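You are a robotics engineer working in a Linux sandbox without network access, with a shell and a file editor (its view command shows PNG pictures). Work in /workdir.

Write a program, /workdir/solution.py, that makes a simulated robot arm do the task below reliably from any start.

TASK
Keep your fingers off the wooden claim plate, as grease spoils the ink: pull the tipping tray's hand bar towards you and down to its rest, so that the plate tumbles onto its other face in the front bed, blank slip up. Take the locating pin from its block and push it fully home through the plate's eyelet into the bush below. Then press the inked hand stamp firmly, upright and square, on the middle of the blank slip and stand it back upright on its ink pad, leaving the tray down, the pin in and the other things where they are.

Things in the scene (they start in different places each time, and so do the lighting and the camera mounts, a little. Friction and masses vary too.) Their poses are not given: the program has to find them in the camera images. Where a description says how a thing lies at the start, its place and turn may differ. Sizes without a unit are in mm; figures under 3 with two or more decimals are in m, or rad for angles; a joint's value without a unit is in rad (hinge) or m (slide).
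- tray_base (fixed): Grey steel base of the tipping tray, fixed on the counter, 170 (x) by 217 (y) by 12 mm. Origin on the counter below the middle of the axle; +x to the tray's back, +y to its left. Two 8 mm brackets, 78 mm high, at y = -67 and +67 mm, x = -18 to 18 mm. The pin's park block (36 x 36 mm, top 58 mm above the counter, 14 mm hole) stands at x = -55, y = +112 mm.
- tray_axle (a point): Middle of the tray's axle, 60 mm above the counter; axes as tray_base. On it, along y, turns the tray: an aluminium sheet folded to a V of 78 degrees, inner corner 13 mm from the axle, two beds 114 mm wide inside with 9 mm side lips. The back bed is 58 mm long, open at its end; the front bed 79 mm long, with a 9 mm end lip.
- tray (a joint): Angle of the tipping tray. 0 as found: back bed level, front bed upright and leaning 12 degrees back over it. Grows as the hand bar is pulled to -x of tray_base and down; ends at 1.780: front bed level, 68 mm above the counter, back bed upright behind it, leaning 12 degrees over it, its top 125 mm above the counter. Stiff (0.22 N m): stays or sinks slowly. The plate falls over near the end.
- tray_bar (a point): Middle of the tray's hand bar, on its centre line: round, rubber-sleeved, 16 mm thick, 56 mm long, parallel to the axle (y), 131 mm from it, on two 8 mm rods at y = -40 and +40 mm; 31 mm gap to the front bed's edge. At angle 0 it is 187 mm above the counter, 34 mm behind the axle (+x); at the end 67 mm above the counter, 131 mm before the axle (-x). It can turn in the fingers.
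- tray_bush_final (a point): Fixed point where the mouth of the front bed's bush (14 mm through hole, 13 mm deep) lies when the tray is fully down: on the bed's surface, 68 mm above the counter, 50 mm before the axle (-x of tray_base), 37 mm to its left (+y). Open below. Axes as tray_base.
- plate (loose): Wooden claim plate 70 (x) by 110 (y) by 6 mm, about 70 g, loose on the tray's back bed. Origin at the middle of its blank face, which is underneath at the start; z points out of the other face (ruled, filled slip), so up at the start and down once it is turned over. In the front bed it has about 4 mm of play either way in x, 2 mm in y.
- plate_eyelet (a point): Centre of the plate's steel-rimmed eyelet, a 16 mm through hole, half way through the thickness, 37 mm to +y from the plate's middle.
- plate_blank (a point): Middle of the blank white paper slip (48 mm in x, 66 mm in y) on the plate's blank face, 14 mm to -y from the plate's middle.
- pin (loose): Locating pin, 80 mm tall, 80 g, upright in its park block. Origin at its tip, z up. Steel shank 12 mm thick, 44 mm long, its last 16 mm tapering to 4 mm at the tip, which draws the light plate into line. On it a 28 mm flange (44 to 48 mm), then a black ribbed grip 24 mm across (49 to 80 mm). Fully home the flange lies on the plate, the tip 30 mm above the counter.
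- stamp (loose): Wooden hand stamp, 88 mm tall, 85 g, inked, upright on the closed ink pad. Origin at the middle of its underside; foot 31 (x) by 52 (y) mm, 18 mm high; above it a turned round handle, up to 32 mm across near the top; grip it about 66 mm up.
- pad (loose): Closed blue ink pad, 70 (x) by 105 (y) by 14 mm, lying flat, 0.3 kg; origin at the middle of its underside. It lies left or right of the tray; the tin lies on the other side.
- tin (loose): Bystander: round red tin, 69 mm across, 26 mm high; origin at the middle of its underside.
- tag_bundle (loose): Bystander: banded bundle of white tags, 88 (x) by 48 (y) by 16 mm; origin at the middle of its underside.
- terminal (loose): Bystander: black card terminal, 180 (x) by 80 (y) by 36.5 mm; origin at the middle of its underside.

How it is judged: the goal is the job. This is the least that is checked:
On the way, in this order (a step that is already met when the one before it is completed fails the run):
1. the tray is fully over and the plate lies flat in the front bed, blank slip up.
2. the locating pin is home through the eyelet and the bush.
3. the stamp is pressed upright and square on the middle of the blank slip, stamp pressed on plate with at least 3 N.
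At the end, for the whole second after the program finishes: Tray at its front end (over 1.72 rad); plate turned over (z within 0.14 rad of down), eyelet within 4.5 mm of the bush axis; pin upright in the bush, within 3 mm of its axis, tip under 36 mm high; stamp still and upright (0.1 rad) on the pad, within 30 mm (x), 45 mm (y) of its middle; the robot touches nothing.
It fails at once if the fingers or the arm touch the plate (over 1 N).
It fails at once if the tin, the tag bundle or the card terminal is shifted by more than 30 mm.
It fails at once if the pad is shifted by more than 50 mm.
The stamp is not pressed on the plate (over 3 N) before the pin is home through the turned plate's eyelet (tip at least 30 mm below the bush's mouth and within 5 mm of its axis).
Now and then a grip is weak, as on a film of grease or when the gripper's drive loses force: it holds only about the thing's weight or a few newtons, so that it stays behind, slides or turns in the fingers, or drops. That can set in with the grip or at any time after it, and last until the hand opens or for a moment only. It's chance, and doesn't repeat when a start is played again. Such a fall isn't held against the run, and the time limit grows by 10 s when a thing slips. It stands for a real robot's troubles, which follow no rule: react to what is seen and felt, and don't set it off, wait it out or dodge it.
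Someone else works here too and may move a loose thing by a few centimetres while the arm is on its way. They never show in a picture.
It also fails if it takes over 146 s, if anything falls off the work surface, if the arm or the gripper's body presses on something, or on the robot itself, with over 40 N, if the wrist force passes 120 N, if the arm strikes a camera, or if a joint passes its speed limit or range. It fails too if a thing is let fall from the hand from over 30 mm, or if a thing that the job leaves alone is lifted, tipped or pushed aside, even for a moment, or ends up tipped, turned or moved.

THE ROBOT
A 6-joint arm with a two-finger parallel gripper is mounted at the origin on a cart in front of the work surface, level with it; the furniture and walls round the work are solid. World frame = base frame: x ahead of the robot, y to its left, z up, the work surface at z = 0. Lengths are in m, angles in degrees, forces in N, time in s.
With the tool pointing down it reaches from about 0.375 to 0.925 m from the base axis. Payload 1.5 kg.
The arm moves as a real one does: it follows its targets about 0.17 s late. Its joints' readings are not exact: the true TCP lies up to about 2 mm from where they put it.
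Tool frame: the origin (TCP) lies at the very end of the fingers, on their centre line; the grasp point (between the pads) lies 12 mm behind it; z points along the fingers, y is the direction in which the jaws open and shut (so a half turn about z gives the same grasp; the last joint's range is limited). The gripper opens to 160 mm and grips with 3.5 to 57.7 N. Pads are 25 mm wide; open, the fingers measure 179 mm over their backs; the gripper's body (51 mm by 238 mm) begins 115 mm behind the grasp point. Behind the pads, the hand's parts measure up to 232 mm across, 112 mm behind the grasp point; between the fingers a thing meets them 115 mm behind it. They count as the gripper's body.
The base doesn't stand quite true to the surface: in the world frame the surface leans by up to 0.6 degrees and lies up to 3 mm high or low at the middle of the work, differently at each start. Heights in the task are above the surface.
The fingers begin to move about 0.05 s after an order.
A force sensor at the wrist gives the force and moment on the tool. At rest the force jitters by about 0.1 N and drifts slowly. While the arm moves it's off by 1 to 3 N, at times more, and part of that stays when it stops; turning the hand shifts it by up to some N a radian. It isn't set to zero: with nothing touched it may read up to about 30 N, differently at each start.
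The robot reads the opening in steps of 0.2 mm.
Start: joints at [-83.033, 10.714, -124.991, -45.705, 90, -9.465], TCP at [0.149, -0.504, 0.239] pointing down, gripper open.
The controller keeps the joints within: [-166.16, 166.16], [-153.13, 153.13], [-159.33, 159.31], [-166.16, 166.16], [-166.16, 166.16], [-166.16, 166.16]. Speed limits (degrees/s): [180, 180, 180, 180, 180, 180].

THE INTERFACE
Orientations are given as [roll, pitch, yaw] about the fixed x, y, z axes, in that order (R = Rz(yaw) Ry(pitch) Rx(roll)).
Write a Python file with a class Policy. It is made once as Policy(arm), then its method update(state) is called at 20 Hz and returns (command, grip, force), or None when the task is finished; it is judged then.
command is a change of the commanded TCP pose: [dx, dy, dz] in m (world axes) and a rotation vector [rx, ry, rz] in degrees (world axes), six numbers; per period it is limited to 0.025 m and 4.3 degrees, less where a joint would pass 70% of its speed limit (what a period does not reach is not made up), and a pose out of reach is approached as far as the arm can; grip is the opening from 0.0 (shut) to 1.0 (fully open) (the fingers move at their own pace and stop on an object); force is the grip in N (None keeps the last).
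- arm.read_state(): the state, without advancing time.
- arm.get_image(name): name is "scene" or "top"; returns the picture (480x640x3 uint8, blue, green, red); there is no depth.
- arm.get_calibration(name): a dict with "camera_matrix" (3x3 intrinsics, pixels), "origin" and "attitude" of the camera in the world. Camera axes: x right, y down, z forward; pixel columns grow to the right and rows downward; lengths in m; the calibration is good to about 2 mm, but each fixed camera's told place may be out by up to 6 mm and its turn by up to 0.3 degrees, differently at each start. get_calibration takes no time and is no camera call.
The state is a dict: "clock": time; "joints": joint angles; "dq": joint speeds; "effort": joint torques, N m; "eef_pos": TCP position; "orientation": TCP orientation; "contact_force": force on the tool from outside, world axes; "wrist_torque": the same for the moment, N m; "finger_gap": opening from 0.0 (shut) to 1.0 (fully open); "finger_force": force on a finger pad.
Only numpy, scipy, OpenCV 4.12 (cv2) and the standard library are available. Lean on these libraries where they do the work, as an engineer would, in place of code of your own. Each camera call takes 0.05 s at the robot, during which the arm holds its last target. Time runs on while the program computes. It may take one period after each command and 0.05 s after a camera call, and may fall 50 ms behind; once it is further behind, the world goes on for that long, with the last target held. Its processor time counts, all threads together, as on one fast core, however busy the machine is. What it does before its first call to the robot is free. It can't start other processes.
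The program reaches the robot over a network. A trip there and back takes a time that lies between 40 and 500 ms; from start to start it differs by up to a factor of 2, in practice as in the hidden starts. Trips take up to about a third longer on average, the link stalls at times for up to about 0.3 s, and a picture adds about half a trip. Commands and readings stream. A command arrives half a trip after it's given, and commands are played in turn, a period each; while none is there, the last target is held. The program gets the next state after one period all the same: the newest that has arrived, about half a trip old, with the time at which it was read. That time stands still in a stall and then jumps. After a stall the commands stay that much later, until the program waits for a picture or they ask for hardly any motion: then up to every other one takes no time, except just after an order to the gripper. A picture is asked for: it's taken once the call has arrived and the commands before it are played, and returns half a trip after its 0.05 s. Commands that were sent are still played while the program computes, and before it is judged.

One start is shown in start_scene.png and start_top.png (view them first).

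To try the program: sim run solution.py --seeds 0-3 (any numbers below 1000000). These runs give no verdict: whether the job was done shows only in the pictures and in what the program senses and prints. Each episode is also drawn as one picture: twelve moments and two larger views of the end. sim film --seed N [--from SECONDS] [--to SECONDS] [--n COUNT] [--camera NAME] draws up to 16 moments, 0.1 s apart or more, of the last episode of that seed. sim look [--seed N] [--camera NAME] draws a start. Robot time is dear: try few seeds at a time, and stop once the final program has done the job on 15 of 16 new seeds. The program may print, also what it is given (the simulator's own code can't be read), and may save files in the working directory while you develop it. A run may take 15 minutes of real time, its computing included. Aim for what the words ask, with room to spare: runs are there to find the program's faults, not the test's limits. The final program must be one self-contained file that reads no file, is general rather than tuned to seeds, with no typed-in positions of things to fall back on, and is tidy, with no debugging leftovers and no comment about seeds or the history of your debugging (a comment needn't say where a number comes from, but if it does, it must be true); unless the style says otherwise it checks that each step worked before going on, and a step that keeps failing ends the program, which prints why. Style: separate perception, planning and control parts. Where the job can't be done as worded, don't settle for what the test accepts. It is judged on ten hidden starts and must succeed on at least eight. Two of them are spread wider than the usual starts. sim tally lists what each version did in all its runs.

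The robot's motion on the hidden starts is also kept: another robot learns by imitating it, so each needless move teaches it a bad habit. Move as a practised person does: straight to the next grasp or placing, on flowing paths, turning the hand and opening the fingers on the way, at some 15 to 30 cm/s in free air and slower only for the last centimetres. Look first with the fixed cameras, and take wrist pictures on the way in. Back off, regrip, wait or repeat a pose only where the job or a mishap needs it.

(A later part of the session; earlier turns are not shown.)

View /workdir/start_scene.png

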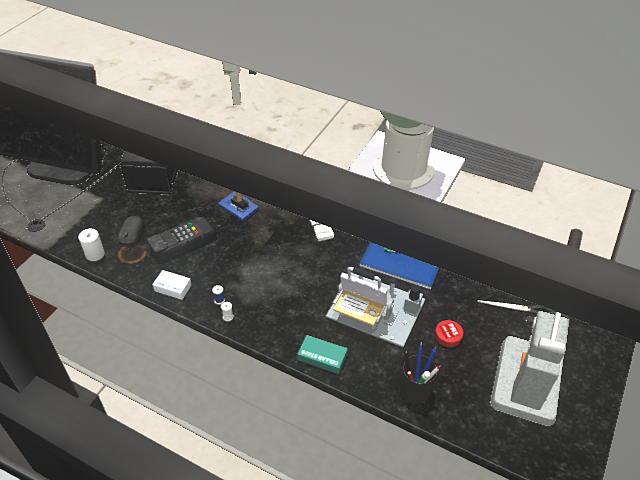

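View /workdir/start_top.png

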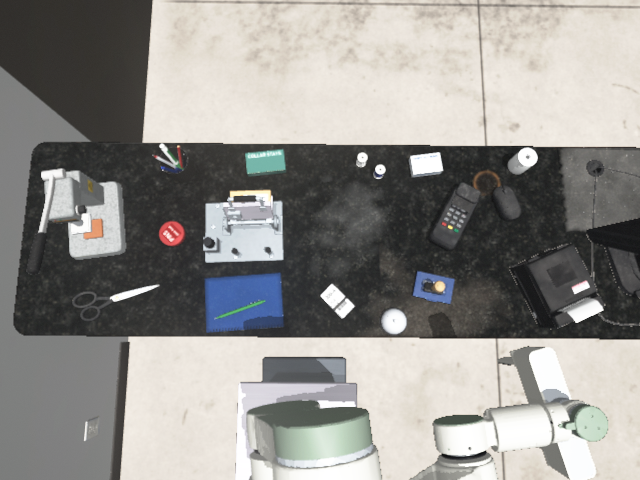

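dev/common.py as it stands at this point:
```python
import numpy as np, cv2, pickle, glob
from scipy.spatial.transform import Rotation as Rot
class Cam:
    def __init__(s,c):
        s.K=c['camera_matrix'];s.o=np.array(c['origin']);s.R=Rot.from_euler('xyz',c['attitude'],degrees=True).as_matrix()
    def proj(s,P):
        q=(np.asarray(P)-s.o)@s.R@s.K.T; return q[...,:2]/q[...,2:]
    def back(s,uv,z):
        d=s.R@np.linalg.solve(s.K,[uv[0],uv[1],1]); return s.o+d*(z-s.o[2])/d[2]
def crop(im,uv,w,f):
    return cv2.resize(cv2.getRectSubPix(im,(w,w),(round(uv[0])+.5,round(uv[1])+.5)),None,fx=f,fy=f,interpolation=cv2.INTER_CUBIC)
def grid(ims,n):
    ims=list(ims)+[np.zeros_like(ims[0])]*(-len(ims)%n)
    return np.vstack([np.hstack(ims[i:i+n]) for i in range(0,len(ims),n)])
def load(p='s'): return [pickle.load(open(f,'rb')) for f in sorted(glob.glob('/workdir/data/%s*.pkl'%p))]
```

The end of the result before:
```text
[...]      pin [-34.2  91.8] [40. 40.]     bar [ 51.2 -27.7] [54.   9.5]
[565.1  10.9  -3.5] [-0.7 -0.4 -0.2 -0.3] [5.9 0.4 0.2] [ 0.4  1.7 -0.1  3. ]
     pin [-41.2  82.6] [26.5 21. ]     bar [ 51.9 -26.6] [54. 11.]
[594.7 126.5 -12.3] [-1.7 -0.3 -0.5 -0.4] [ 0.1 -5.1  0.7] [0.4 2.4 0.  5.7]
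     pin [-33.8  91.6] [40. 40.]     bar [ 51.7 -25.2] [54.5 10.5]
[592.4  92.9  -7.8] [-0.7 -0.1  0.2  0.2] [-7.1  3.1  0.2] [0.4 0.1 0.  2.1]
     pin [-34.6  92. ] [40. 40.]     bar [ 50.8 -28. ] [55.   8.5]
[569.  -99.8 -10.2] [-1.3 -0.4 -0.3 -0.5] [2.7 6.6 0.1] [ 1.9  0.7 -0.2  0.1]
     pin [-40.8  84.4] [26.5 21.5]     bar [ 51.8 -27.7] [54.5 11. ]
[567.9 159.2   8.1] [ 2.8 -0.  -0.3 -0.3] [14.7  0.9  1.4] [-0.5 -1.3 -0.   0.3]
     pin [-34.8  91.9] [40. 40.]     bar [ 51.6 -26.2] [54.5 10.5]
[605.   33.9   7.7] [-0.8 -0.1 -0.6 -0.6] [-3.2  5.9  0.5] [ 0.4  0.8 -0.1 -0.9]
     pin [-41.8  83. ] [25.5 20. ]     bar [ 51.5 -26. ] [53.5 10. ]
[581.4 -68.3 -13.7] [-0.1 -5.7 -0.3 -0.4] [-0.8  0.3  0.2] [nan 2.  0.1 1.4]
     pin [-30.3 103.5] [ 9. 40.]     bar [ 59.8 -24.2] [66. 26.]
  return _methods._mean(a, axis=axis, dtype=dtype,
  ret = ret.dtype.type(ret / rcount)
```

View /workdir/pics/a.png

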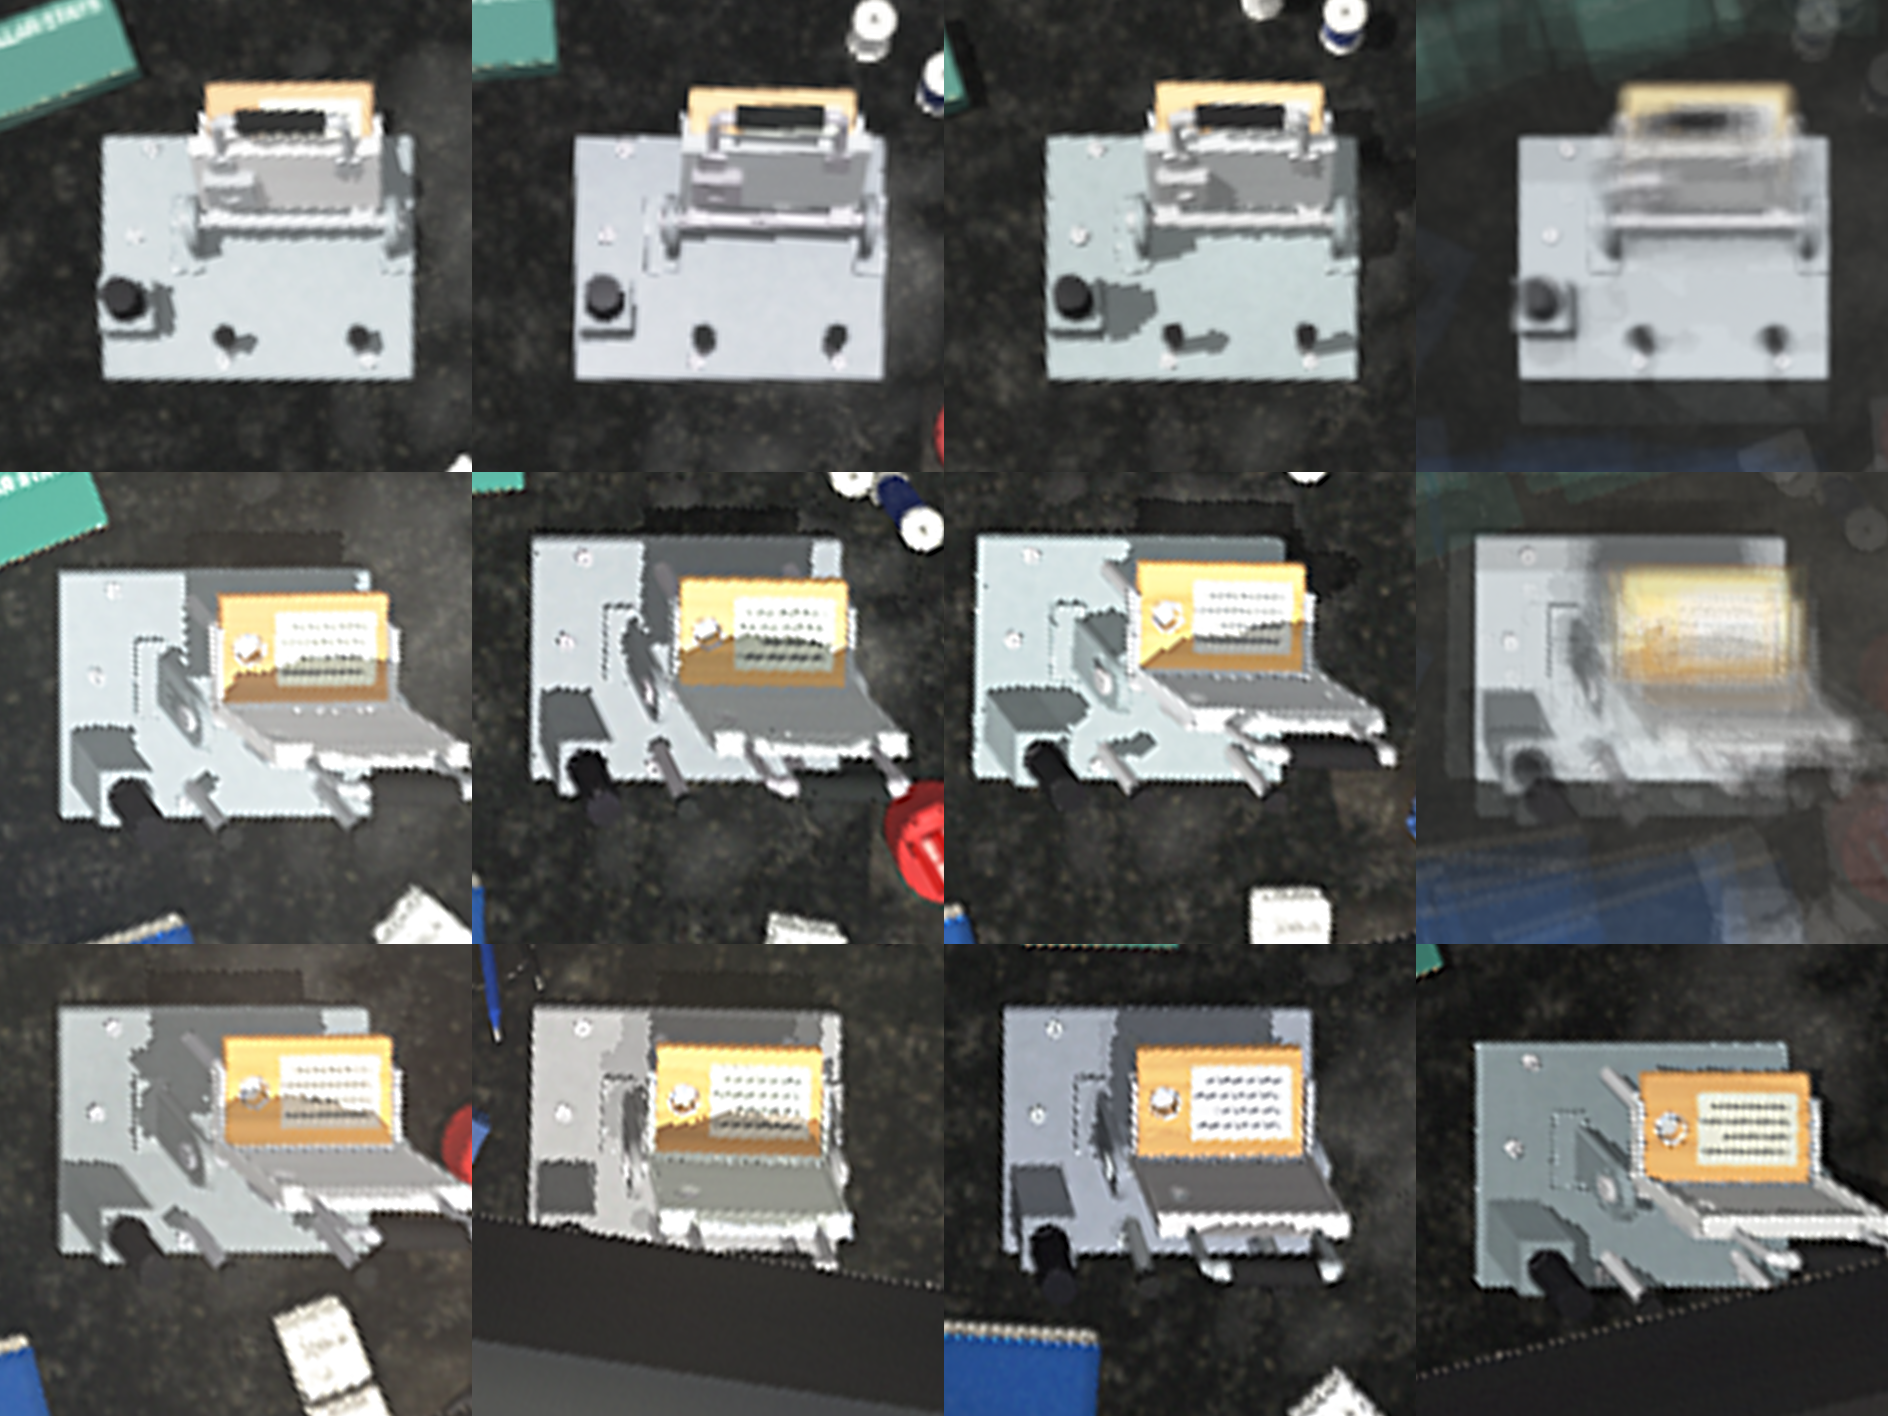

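```bash
cd /workdir; cat > dev/probe1.py <<'E'
import numpy as np, cv2, pickle
from scipy.spatial.transform import Rotation as Rot
def Rz(a): return Rot.from_euler('z',a,degrees=True).as_matrix()
class Policy:
    def __init__(s, arm):
        s.arm=arm; s.g=s.run(); s.log=[]; s.pics=[]; s.grip=1; s.f=10; s.tag=''
    def pic(s,n):
        s.pics.append((n,{k:s.arm.get_image(k) for k in('top','scene')},s.arm.read_state()))
    def go(s,p,T):
        a=s.c.copy();n=int(T*20)
        for i in range(1,n+1):
            u=i/n; yield a+(np.array(p)-a)*u*u*(3-2*u)
    def wait(s,T): yield from s.go(s.c,T)
    def run(s):
        psi=-14.1;o=np.array([.5979,-.0074,0])+Rz(psi)@[.0175,-.0265,0]
        W=lambda x,y,z,a:np.r_[o+Rz(psi)@[x,y,z],psi+a]
        s.pic('start');s.tag='go';s.grip=.4
        yield from s.go(W(.034,0,.24,-90),3.5)
        yield from s.go(W(.034,0,.175,-90),1); yield from s.wait(.6)
        s.pic('bar');s.tag='close';s.grip=0;s.f=10
        yield from s.wait(1.5)
        s.tag='arc';a0=np.arctan2(.034,.127)
        for i in range(1,71):
            u=i/70;a=a0-1.78*u*u*(3-2*u); yield W(.1313*np.sin(a),0,.048+.1313*np.cos(a),-90)
        yield from s.wait(.7)
        s.tag='down'
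        yield from s.go(s.c-[0,0,.008,0],1);yield from s.wait(.7)
        s.pic('down');s.tag='open';s.grip=.22
        yield from s.wait(.7);s.tag='up'
        yield from s.go(W(-.131,0,.13,-90),.8);s.grip=.35
        yield from s.go(W(-.055,.112,.13,0),2);yield from s.wait(.5)
        s.pic('overpin');s.tag='pindown'
        yield from s.go(W(-.055,.112,.076,0),1);yield from s.wait(.6)
        s.tag='pinclose';s.grip=0;s.f=8
        yield from s.wait(1.5);s.pic('pin');s.tag='wiggle'
        for y in(.116,.108,.112): yield from s.go(W(-.055,y,.076,0),1.2);yield from s.wait(.6)
        s.tag='rel';s.grip=.35;yield from s.wait(.7)
        yield from s.go(W(-.055,.112,.17,0),1);s.grip=.6
        yield from s.go([.542,-.293,.14,-10],2.5);yield from s.wait(.5);s.pic('overstamp')
    def update(s, st):
        if not s.log: s.c=np.r_[st['eef_pos'],st['orientation'][2]];s.R=Rot.from_euler('xyz',st['orientation'],degrees=True)
        s.log.append((s.tag,s.c.copy(),st))
        p=next(s.g,None)
        if p is None:
            pickle.dump((s.log,s.pics),open('/workdir/data/p1.pk','wb'));return None
        R=Rot.from_euler('xyz',[180,0,p[3]],degrees=True)
        d=np.r_[p[:3]-s.c[:3],(R*s.R.inv()).as_rotvec(degrees=True)];s.c=p;s.R=R
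        return d,s.grip,s.f
E
time sim run dev/probe1.py --seeds 0; cat > dev/l1.py <<'E'
from common import *
np.set_printoptions(precision=1,suppress=True,linewidth=200)
log,pics=pickle.load(open('data/p1.pk','rb'))
R=Rot.from_euler('z',-14.1,degrees=True).as_matrix();o=np.array([.5979,-.0074,0])+R@[.0175,-.0265,0]
for i,(t,c,s) in enumerate(log):
    if i%(8 if t in('go','up','rel') else 3)==0: print(i,t,'%.2f'%s['clock'],(c[:3]-o)@R*1e3,(s['eef_pos']-o)@R*1e3,s['orientation'],'F',(s['contact_force']-log[0][2]['contact_force'])@R,'%.1f %.1f'%(s['finger_gap']*160,s['finger_force']))
cv2.imwrite('pics/a.png',grid([p[1][k] for p in pics[1:] for k in('top','scene') if p[0]!='pin'],2))
E
python3 dev/l1.py
```

View /workdir/pics/a.png

```text
seed 0: ran (37.78 s)
  peaks (forces smoothed over 0.04 s; joint_speed as a share of its limit): {'wrist_N': 26.32, 'joint_speed': 0.33}
seed 0 drawn, picture: /workdir/pics/film_13_0.png
1 run
0  0.00 [-334.7 -558.3  231.1] [-334.7 -558.3  231.1] [-179.8    1.1  -73.6] F [0. 0. 0.] 160.0 0.0
8 go 1.33 [-321.4 -538.   231.4] [-334.8 -558.1  231. ] [-179.8    1.1  -73.6] F [-0.1  0.1 -0.4] 160.0 0.0
16 go 1.75 [-285.8 -484.1  232.3] [-325.2 -551.7  237.7] [179.8  -0.9 -74.3] F [-0.5  0.3 -0.8] 87.6 0.0
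24 go 2.15 [-234.4 -406.4  233.5] [-295.3 -507.7  239.4] [179.8  -1.1 -76.7] F [-1.   0.3 -0.9] 64.1 0.0
32 go 2.53 [-174.  -314.9  235. ] [-250.1 -439.9  240.8] [179.8  -1.1 -80.4] F [-2.3 -1.  -0.2] 64.1 0.0
40 go 2.95 [-111.1 -219.7  236.5] [-190.2 -348.   242.1] [179.9  -1.1 -85.3] F [ 0.8  0.5 -0.2] 64.1 0.0
48 go 3.34 [ -52.4 -130.8  237.9] [-128.9 -255.4  244. ] [179.9  -1.1 -90.4] F [ 1.3 -1.2 -1.1] 64.1 0.0
56 go 3.75 [ -4.3 -58.1 239.1] [ -67.5 -161.7  245. ] [179.8  -1.1 -95.5] F [ 1.1  0.  -0.8] 64.1 0.0
64 go 4.15 [ 26.3 -11.6 239.8] [-16.2 -83.1 245.5] [179.8  -1.  -99.7] F [ 2.1 -0.9 -0.9] 64.1 0.0
72 go 4.55 [ 34.   -0.  238.2] [ 19.9 -27.8 245.6] [ 179.7   -1.1 -102.7] F [ 2.1  1.3 -1.4] 64.1 0.0
80 go 4.96 [ 34.   -0.  207.5] [ 35.6  -6.9 247. ] [ 179.8   -1.1 -104. ] F [ 1.6  0.  -0.2] 64.1 0.0
88 go 5.35 [ 34.   -0.  176.8] [ 36.2  -6.2 225.4] [ 179.8   -1.1 -104.1] F [ 1.6 -0.1  0.4] 64.1 0.0
96 go 5.75 [ 34.  -0. 175.] [ 36.   -6.  190.3] [ 179.7   -1.1 -104.1] F [ 1.8 -0.5 -0.2] 64.1 0.0
105 close 7.31 [ 34.  -0. 175.] [ 36.3  -5.9 182.4] [ 179.8   -1.1 -104.1] F [ 1.6  0.1 -0.5] 64.1 0.0
108 close 7.47 [ 34.  -0. 175.] [ 36.3  -5.9 182.4] [ 179.8   -1.1 -104.1] F [ 1.6  0.  -0.6] 64.1 0.0
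111 close 7.62 [ 34.  -0. 175.] [ 36.3  -5.9 182.4] [ 179.8   -1.1 -104.1] F [ 1.6  0.  -0.6] 57.1 0.0
114 close 7.77 [ 34.  -0. 175.] [ 36.2  -5.9 182.4] [ 179.8   -1.1 -104.1] F [-3.2 -0.4  5.3] 30.5 4.6
117 close 7.93 [ 34.  -0. 175.] [ 33.5  -5.8 181.2] [ 179.5   -1.1 -104. ] F [-18.4  -1.1  17. ] 24.9 10.0
120 close 8.08 [ 34.  -0. 175.] [ 33.5  -5.8 181.2] [ 179.5   -1.2 -104. ] F [-18.2  -1.6  17.1] 25.1 10.0
123 close 8.22 [ 34.  -0. 175.] [ 33.5  -5.8 181.2] [ 179.5   -1.2 -104. ] F [-18.5  -1.6  17.1] 25.1 10.0
126 close 8.38 [ 34.  -0. 175.] [ 33.5  -5.8 181.2] [ 179.5   -1.2 -104. ] F [-18.2  -1.7  17. ] 25.1 10.0
129 close 8.53 [ 34.  -0. 175.] [ 33.6  -5.8 181.2] [ 179.5   -1.2 -104. ] F [-18.3  -1.6  17.1] 25.1 10.0
132 close 8.67 [ 34.  -0. 175.] [ 33.6  -5.8 181.2] [ 179.5   -1.2 -104. ] F [-18.2  -1.7  17. ] 25.1 10.0
135 arc 8.81 [ 32.7   0.  175.2] [ 33.6  -5.8 181.2] [ 179.5   -1.2 -104. ] F [-18.2  -1.6  17.1] 25.1 10.0
138 arc 8.97 [ 29.2  -0.  176. ] [ 33.6  -5.8 181.2] [ 179.5   -1.2 -104. ] F [-18.2  -1.7  17.1] 25.1 10.0
141 arc 9.13 [ 23.6   0.  177.2] [ 33.6  -5.8 181.2] [ 179.5   -1.2 -104. ] F [-18.3  -1.6  17.1] 25.1 10.0
144 arc 9.28 [ 16.1   0.  178.3] [ 32.8  -5.8 181.2] [ 179.4   -1.1 -104. ] F [-17.9  -1.5  17.4] 23.5 10.0
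147 arc 9.42 [  6.7   0.  179.1] [ 30.1  -5.8 181.2] [ 179.4   -1.1 -104. ] F [-18.   -1.4  15.7] 18.1 10.0
150 arc 9.57 [ -4.1  -0.  179.2] [ 27.1  -5.8 181.8] [ 179.5   -1.1 -104. ] F [ 4.3  0.2 -6.8] 15.9 10.0
153 arc 9.70 [-16.1  -0.  178.3] [ 22.1  -5.8 183.3] [ 179.6   -1.  -104.1] F [ 4.4  0.4 -7.1] 15.9 10.0
156 arc 9.87 [-29.   -0.  176.1] [ 13.5  -5.9 185.4] [ 179.7   -1.1 -104.1] F [ 4.   0.2 -7.6] 15.9 10.0
159 arc 10.03 [-42.4  -0.  172.3] [  3.4  -5.9 187.1] [ 179.9   -1.1 -104.1] F [ 4.6  1.5 -6.9] 15.9 10.0
162 arc 10.18 [-55.8   0.  166.8] [ -6.3  -6.  187.9] [-179.9   -1.1 -104.1] F [ 4.8  0.7 -2.8] 15.9 10.0
165 arc 10.32 [-68.9   0.  159.8] [-17.2  -6.  188. ] [-179.6   -1.1 -104.1] F [5.8 0.1 3.1] 15.9 10.0
168 arc 10.47 [-81.2   0.  151.2] [-30.1  -6.  185.3] [-179.6   -1.1 -104.1] F [ 3.2 -0.   9.2] 15.9 10.0
171 arc 10.62 [-92.4  -0.  141.3] [-42.4  -6.1 181.5] [-179.5   -1.1 -104.1] F [ 0.4 -1.3 13.1] 15.9 10.0
174 arc 10.78 [-102.2    0.   130.5] [-57.2  -6.1 174.8] [-179.5   -1.1 -104.1] F [-4.3 -2.  16.1] 15.9 9.9
177 arc 10.92 [-110.4    0.   119. ] [-70.   -6.1 166.9] [-179.7   -1.1 -104.1] F [-5.2 -1.4 14.6] 15.9 10.2
180 arc 11.07 [-117.1   -0.   107.4] [-83.6  -6.  156.5] [-179.9   -1.1 -104.1] F [-10.1  -1.2  15.1] 15.9 10.7
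183 arc 11.21 [-122.2   -0.    96. ] [-94.8  -6.  145.9] [ 179.8   -1.2 -104.1] F [-13.7  -0.5  14.9] 15.9 10.3
186 arc 11.38 [-125.9   -0.    85.4] [-106.8   -6.   132.1] [ 179.5   -1.2 -104.1] F [-13.4  -1.8  12. ] 15.9 10.0
189 arc 11.53 [-128.3   -0.    75.9] [-115.3   -6.   119.7] [ 179.4   -1.2 -104. ] F [-13.8  -1.3   8.5] 15.9 10.0
192 arc 11.68 [-129.8   -0.    67.7] [-121.9   -5.9  107.6] [ 179.2   -1.2 -104. ] F [-13.5  -1.6   7.6] 15.9 10.0
195 arc 11.82 [-130.6   -0.    61.4] [-126.9   -5.9   96.1] [ 179.1   -1.1 -104. ] F [-14.5  -1.3   5.7] 15.9 10.0
198 arc 11.97 [-131.    -0.    57.1] [-130.6   -5.8   85.6] [ 179.    -1.1 -104. ] F [-13.5  -1.1   3.7] 15.9 10.0
201 arc 12.13 [-131.1   -0.    55. ] [-133.1   -5.8   75.9] [ 178.9   -1.1 -104. ] F [-14.   -0.6   2.4] 15.9 10.0
204 arc 12.28 [-131.1   -0.    54.9] [-134.7   -5.8   68.5] [ 178.8   -1.1 -104. ] F [-14.6  -0.1   1.6] 15.9 10.0
207 arc 12.43 [-131.1   -0.    54.9] [-135.5   -5.8   63. ] [ 178.8   -1.1 -104. ] F [-14.8  -0.1   1.2] 15.9 10.0
210 arc 12.57 [-131.1   -0.    54.9] [-135.9   -5.7   60. ] [ 178.8   -1.1 -104. ] F [-14.5   0.4   0.4] 15.9 9.9
213 arc 12.72 [-131.1   -0.    54.9] [-136.1   -5.7   58.7] [ 178.7   -1.1 -104. ] F [-14.3  -0.2  -0. ] 15.9 10.0
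216 arc 12.88 [-131.1   -0.    54.9] [-136.1   -5.7   58.6] [ 178.8   -1.1 -104. ] F [-14.8  -0.1   0.5] 15.9 10.0
219 down 13.03 [-131.1   -0.    54.4] [-136.1   -5.7   58.6] [ 178.8   -1.1 -104. ] F [-14.7  -0.3   0.4] 15.9 10.0
222 down 13.16 [-131.1   -0.    53.1] [-136.1   -5.7   58.6] [ 178.8   -1.1 -104. ] F [-14.8  -0.2   0.4] 15.9 10.0
225 down 13.33 [-131.1   -0.    51.5] [-136.1   -5.7   58.6] [ 178.8   -1.1 -104. ] F [-14.8  -0.2   0.4] 15.9 10.0
228 down 13.48 [-131.1   -0.    49.7] [-136.1   -5.7   58.4] [ 178.8   -1.1 -104. ] F [-15.4  -0.1   0.5] 15.9 10.0
231 down 13.62 [-131.1   -0.    48.1] [-136.2   -5.7   57.5] [ 178.7   -1.1 -104. ] F [-15.4  -0.5   0.2] 15.9 10.0
234 down 13.78 [-131.1   -0.    47.1] [-136.4   -5.7   55.8] [ 178.7   -1.1 -104. ] F [-15.3  -0.3   0.4] 15.9 10.0
237 down 13.93 [-131.1   -0.    46.9] [-136.5   -5.7   54.1] [ 178.7   -1.1 -104. ] F [-15.7  -0.6   0.2] 15.9 10.0
240 down 14.08 [-131.1   -0.    46.9] [-136.6   -5.7   52.2] [ 178.7   -1.1 -104. ] F [-15.7  -0.    0.2] 15.9 10.0
243 down 14.22 [-131.1   -0.    46.9] [-136.7   -5.7   51. ] [ 178.7   -1.1 -104. ] F [-17.6  -0.2   4.2] 15.9 10.0
246 down 14.38 [-131.1   -0.    46.9] [-136.2   -5.7   51. ] [ 178.8   -1.1 -104. ] F [-18.5  -0.8   7. ] 16.7 10.0
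249 down 14.53 [-131.1   -0.    46.9] [-136.1   -5.7   51. ] [ 178.8   -1.1 -104. ] F [-18.5  -0.8   6.9] 16.9 10.0
252 open 15.84 [-131.1   -0.    46.9] [-136.1   -5.7   51. ] [ 178.8   -1.1 -104. ] F [-18.4  -0.8   6.6] 17.1 10.0
255 open 15.98 [-131.1   -0.    46.9] [-136.1   -5.7   51. ] [ 178.8   -1.1 -104. ] F [-18.4  -0.8   6.7] 17.1 10.0
258 open 16.13 [-131.1   -0.    46.9] [-135.8   -5.7   51.1] [ 178.9   -1.1 -104. ] F [-10.9  -0.4  -3.1] 17.9 5.6
261 open 16.28 [-131.1   -0.    46.9] [-127.9   -5.4   55. ] [ 179.9   -1.1 -104.1] F [ 1.8  0.7 -0.6] 33.6 0.0
264 open 16.40 [-131.1   -0.    46.9] [-127.7   -5.5   55.1] [ 180.    -1.1 -104.1] F [ 1.2 -0.  -0.4] 35.0 0.0
272 up 16.82 [-131.1    0.    88.4] [-127.8   -5.6   54.7] [ 179.9   -1.1 -104.1] F [ 1.6  0.  -0.6] 35.2 0.0
280 up 17.24 [-131.    0.  130.] [-129.2   -6.    78.7] [ 179.7   -1.1 -104.1] F [ 1.6 -0.9 -0.7] 35.2 0.0
288 up 17.62 [-123.1   11.6  130. ] [-128.3   -5.9  131.2] [-179.9   -1.1 -104.1] F [ 1.5  0.8 -0.6] 35.2 0.0
296 up 18.02 [-104.2   39.4  130. ] [-125.1   -0.8  137.1] [179.8  -1.1 -99.4] F [ 0.6 -0.5 -0.9] 55.9 0.0
304 up 18.43 [-81.8  72.6 130. ] [-109.6   22.5  136.7] [179.7  -1.1 -80.7] F [-1.   0.3  0.4] 55.9 0.0
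312 up 18.84 [-62.9 100.4 130. ] [-86.9  56.  136.3] [179.7  -1.  -53.7] F [-2.4  1.1 -0.8] 55.9 0.0
320 up 19.23 [-55. 112. 130.] [-67.   85.7 135.8] [179.7  -0.9 -29.9] F [-3.9 -0.9 -0.1] 55.9 0.0
328 up 19.62 [-55. 112. 130.] [-55.2 103.3 135.5] [179.8  -0.9 -15.9] F [-2.9 -0.9 -0.4] 55.9 0.0
333 pindown 21.02 [-55.  112.  126.7] [-52.7 106.1 137.4] [179.8  -1.1 -14.1] F [-2.9 -1.6 -0.5] 55.9 0.0
336 pindown 21.14 [-55.  112.  118.3] [-52.7 106.1 137.4] [179.8  -1.1 -14.1] F [-2.9 -1.6 -0.5] 55.9 0.0
339 pindown 21.31 [-55. 112. 107.] [-52.7 106.1 137.4] [179.8  -1.1 -14.1] F [-2.9 -1.7 -0.6] 55.9 0.0
342 pindown 21.46 [-55. 112.  95.] [-51.7 106.4 136.7] [179.9  -1.3 -14.1] F [-3.2 -1.3 -0.2] 55.9 0.0
345 pindown 21.60 [-55.  112.   84.4] [-51.9 106.3 130. ] [179.8  -1.2 -14.1] F [-2.9 -1.2 -0.1] 55.9 0.0
348 pindown 21.75 [-55.  112.   77.5] [-52.5 106.2 119.3] [179.8  -1.1 -14.1] F [-3.  -0.4 -0.1] 55.9 0.0
351 pindown 21.92 [-55. 112.  76.] [-52.7 106.1 106. ] [179.8  -1.  -14.1] F [-3.  -1.1  0.8] 55.9 0.0
354 pindown 22.04 [-55. 112.  76.] [-52.8 106.1  96.6] [179.8  -1.  -14.1] F [-3.  -1.5  0. ] 55.9 0.0
357 pindown 22.21 [-55. 112.  76.] [-52.9 106.   87.3] [179.8  -1.  -14.1] F [-2.8 -1.4 -1.1] 55.9 0.0
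360 pindown 22.36 [-55. 112.  76.] [-52.9 106.1  84. ] [179.8  -1.  -14.1] F [-3.1 -1.2 -0.5] 55.9 0.0
363 pinclose 22.51 [-55. 112.  76.] [-52.3 106.2  84.1] [179.8  -1.1 -14.1] F [-2.9 -1.3 -0.2] 55.9 0.0
366 pinclose 22.66 [-55. 112.  76.] [-52.5 106.2  83.9] [179.8  -1.1 -14.1] F [-3.  -1.5 -0.3] 55.9 0.0
369 pinclose 22.81 [-55. 112.  76.] [-52.6 106.1  83.6] [179.8  -1.1 -14.1] F [-2.9 -1.4 -0.5] 55.9 0.0
372 pinclose 22.97 [-55. 112.  76.] [-52.7 106.1  83.5] [179.8  -1.1 -14.1] F [-2.9 -1.6 -0.4] 43.4 0.0
375 pinclose 23.09 [-55. 112.  76.] [-52.5 107.3  83.9] [-180.    -1.1  -14.1] F [-2.3  0.1 -0.7] 23.1 8.0
378 pinclose 23.25 [-55. 112.  76.] [-52.6 107.3  83.8] [180.   -1.1 -14.1] F [-3.   0.9  0.4] 23.1 8.0
381 pinclose 23.41 [-55. 112.  76.] [-52.6 107.3  83.8] [180.   -1.1 -14.1] F [-3.   1.5  0.4] 23.1 8.0
384 pinclose 23.56 [-55. 112.  76.] [-52.5 107.2  83.8] [179.9  -1.2 -14.1] F [-2.9  1.9  0.8] 23.1 8.0
387 pinclose 23.69 [-55. 112.  76.] [-52.6 107.2  83.8] [179.9  -1.2 -14. ] F [-3.1  1.9  0.9] 23.1 8.1
390 pinclose 23.86 [-55. 112.  76.] [-52.6 107.2  83.8] [179.9  -1.2 -14. ] F [-3.   2.3  0.9] 23.1 8.1
393 wiggle 25.14 [-55. 112.  76.] [-52.6 107.1  83.8] [179.9  -1.2 -14. ] F [-2.9  2.8  1.2] 23.1 8.1
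396 wiggle 25.28 [-55.  112.3  76. ] [-52.6 107.1  83.8] [179.9  -1.2 -14. ] F [-2.9  2.7  1.2] 23.1 8.1
399 wiggle 25.43 [-55.  112.8  76. ] [-52.6 107.1  83.8] [179.9  -1.2 -14. ] F [-3.   2.8  1. ] 23.1 8.1
402 wiggle 25.57 [-55.  113.5  76. ] [-52.6 107.1  83.8] [179.9  -1.2 -14. ] F [-3.   2.9  1.2] 23.1 8.1
405 wiggle 25.73 [-55.  114.2  76. ] [-52.6 107.1  83.8] [179.8  -1.2 -14. ] F [-3.1  2.6  1.3] 23.1 8.1
408 wiggle 25.88 [-55. 115.  76.] [-52.6 107.2  83.8] [179.8  -1.2 -14. ] F [-3.   2.6  1.9] 23.1 8.1
411 wiggle 26.02 [-55.  115.6  76. ] [-52.6 107.3  83.7] [179.8  -1.2 -14.1] F [-3.   2.2  3.3] 23.1 8.1
414 wiggle 26.18 [-55.  115.9  76. ] [-52.4 107.4  83.7] [179.7  -1.2 -14.1] F [-3.1  1.1  3.8] 23.1 8.1
417 wiggle 26.32 [-55. 116.  76.] [-52.3 107.6  83.6] [179.6  -1.2 -14.1] F [-3.2 -0.1  4.2] 23.1 8.0
420 wiggle 26.48 [-55. 116.  76.] [-52.3 107.8  83.5] [179.6  -1.2 -14.1] F [-3.4 -1.9  5.1] 23.1 8.0
423 wiggle 26.62 [-55. 116.  76.] [-52.3 108.   83.5] [179.5  -1.2 -14.1] F [-3.5 -2.8  5.4] 22.9 7.9
426 wiggle 26.78 [-55. 116.  76.] [-52.2 108.   83.5] [179.5  -1.2 -14.1] F [-3.5 -3.1  5.4] 22.9 7.9
429 wiggle 26.92 [-55. 116.  76.] [-52.2 108.   83.5] [179.5  -1.2 -14.1] F [-3.6 -3.1  5.4] 22.9 7.9
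432 wiggle 26.92 [-55.  115.4  76. ] [-52.2 108.   83.5] [179.5  -1.2 -14.1] F [-3.6 -3.1  5.4] 22.9 7.9
435 wiggle 27.24 [-55.  114.4  76. ] [-52.2 108.   83.5] [179.5  -1.2 -14.1] F [-3.7 -3.   5.5] 22.9 7.9
438 wiggle 27.39 [-55. 113.  76.] [-52.2 108.   83.5] [179.5  -1.2 -14.1] F [-3.7 -3.   5.3] 22.9 7.9
441 wiggle 27.53 [-55.  111.5  76. ] [-52.2 108.   83.5] [179.5  -1.2 -14.1] F [-3.6 -3.1  5.5] 22.9 7.9
444 wiggle 27.68 [-55.  110.1  76. ] [-52.2 108.   83.5] [179.5  -1.2 -14.1] F [-3.7 -3.1  5.2] 22.9 7.9
447 wiggle 27.84 [-55.  108.9  76. ] [-52.2 107.9  83.5] [179.6  -1.1 -14.1] F [-3.8 -1.9  6.2] 22.9 8.0
450 wiggle 27.99 [-55.  108.2  76. ] [-52.2 107.7  83.5] [179.8  -1.1 -14. ] F [-3.8 -0.2  6.8] 23.1 8.0
453 wiggle 28.13 [-55. 108.  76.] [-52.3 107.5  83.5] [179.9  -1.1 -14. ] F [-3.6  1.7  6.8] 23.1 8.1
456 wiggle 28.28 [-55. 108.  76.] [-52.5 107.2  83.6] [-179.9   -1.1  -14. ] F [-3.4  3.2  6.1] 23.1 8.1
459 wiggle 28.42 [-55. 108.  76.] [-52.6 107.   83.7] [-179.8   -1.1  -14. ] F [-3.1  4.3  6.1] 23.1 8.2
462 wiggle 28.42 [-55. 108.  76.] [-52.6 107.   83.7] [-179.8   -1.1  -14. ] F [-3.1  4.3  6.1] 23.1 8.2
465 wiggle 28.73 [-55. 108.  76.] [-52.6 106.8  83.7] [-179.7   -1.1  -14. ] F [-2.7  5.3  5.6] 23.1 8.2
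468 wiggle 28.89 [-55.  108.3  76. ] [-52.7 106.8  83.7] [-179.7   -1.1  -14. ] F [-2.5  5.4  5.6] 23.1 8.2
471 wiggle 29.03 [-55.  108.8  76. ] [-52.6 106.8  83.7] [-179.7   -1.1  -14. ] F [-2.6  5.3  5.5] 23.1 8.2
474 wiggle 29.16 [-55.  109.5  76. ] [-52.6 106.8  83.7] [-179.7   -1.1  -14. ] F [-2.5  5.3  5.5] 23.1 8.2
477 wiggle 29.33 [-55.  110.2  76. ] [-52.6 106.8  83.7] [-179.7   -1.1  -14. ] F [-2.6  5.3  5.5] 23.1 8.2
480 wiggle 29.48 [-55. 111.  76.] [-52.6 106.8  83.7] [-179.7   -1.1  -14. ] F [-2.5  5.4  5.5] 23.1 8.2
483 wiggle 29.63 [-55.  111.6  76. ] [-52.6 106.8  83.7] [-179.7   -1.1  -14. ] F [-2.7  5.2  5.3] 23.1 8.2
486 wiggle 29.78 [-55.  111.9  76. ] [-52.7 106.9  83.7] [-179.7   -1.1  -14. ] F [-2.7  4.5  4.8] 23.1 8.2
489 wiggle 29.93 [-55. 112.  76.] [-52.7 107.1  83.7] [-179.8   -1.1  -14.1] F [-2.7  3.6  4.4] 23.1 8.1
492 wiggle 30.08 [-55. 112.  76.] [-52.7 107.1  83.7] [-179.9   -1.1  -14.1] F [-2.5  3.4  4.4] 23.1 8.1
495 wiggle 30.15 [-55. 112.  76.] [-52.7 107.1  83.7] [-179.9   -1.1  -14.1] F [-2.7  3.3  4.6] 23.1 8.1
498 wiggle 30.39 [-55. 112.  76.] [-52.7 107.2  83.7] [180.   -1.1 -14.1] F [-2.6  3.4  4.4] 23.1 8.1
504 rel 30.68 [-55. 112.  76.] [-52.7 107.2  83.7] [180.   -1.1 -14.1] F [-2.6  3.4  4.5] 23.1 8.1
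512 rel 31.08 [-55. 112.  76.] [-53.8 104.   82. ] [179.4  -0.9 -14.1] F [-2.8 -1.  -0.1] 50.6 0.0
520 rel 31.48 [-55.  112.   96.3] [-53.8 103.7  81.9] [179.4  -0.9 -14.1] F [-2.8 -1.7 -0.2] 55.9 0.0
528 rel 31.88 [-55.  112.  149.7] [-54.6 104.7  90.1] [179.6  -0.8 -14.1] F [-3.5 -1.3 -1.3] 55.9 0.0
536 rel 32.26 [-54.8 110.2 169.9] [-52.9 105.4 137.7] [179.7  -1.1 -14.1] F [-2.3 -1.1 -1.4] 55.9 0.0
544 rel 32.68 [-49.5  72.9 166.9] [-52.5 105.8 176.7] [179.8  -1.2 -14.1] F [-2.8 -1.5  0.4] 65.7 0.0
552 rel 33.08 [-39.4   0.9 161.1] [-49.6  82.4 175. ] [179.8  -1.  -13.8] F [-3.1 -0.4  0.1] 95.9 0.0
560 rel 33.49 [-27.  -87.3 154.1] [-40.1  17.7 170.5] [179.8  -1.1 -13.2] F [-3.3  0.  -0.3] 95.9 0.0
568 rel 33.88 [ -14.9 -173.2  147.2] [-28.5 -65.4 164.5] [179.8  -1.1 -12.3] F [-1.5 -2.5  0.3] 95.9 0.0
576 rel 34.28 [  -5.8 -238.3  142.1] [ -16.6 -153.7  157.1] [179.8  -1.1 -11.4] F [-3.3 -2.  -0.5] 95.9 0.0
584 rel 34.67 [  -2.1 -264.1  140. ] [  -6.6 -225.8  151.2] [179.8  -1.1 -10.6] F [-3.1 -1.8 -0.2] 95.9 0.0
592 rel 35.09 [  -2.1 -264.1  140. ] [  -0.5 -266.4  147.6] [179.8  -1.1 -10.1] F [-2.1 -2.5 -0.6] 95.9 0.0

real	0m36.538s
user	0m0.027s
sys	0m0.000s
```

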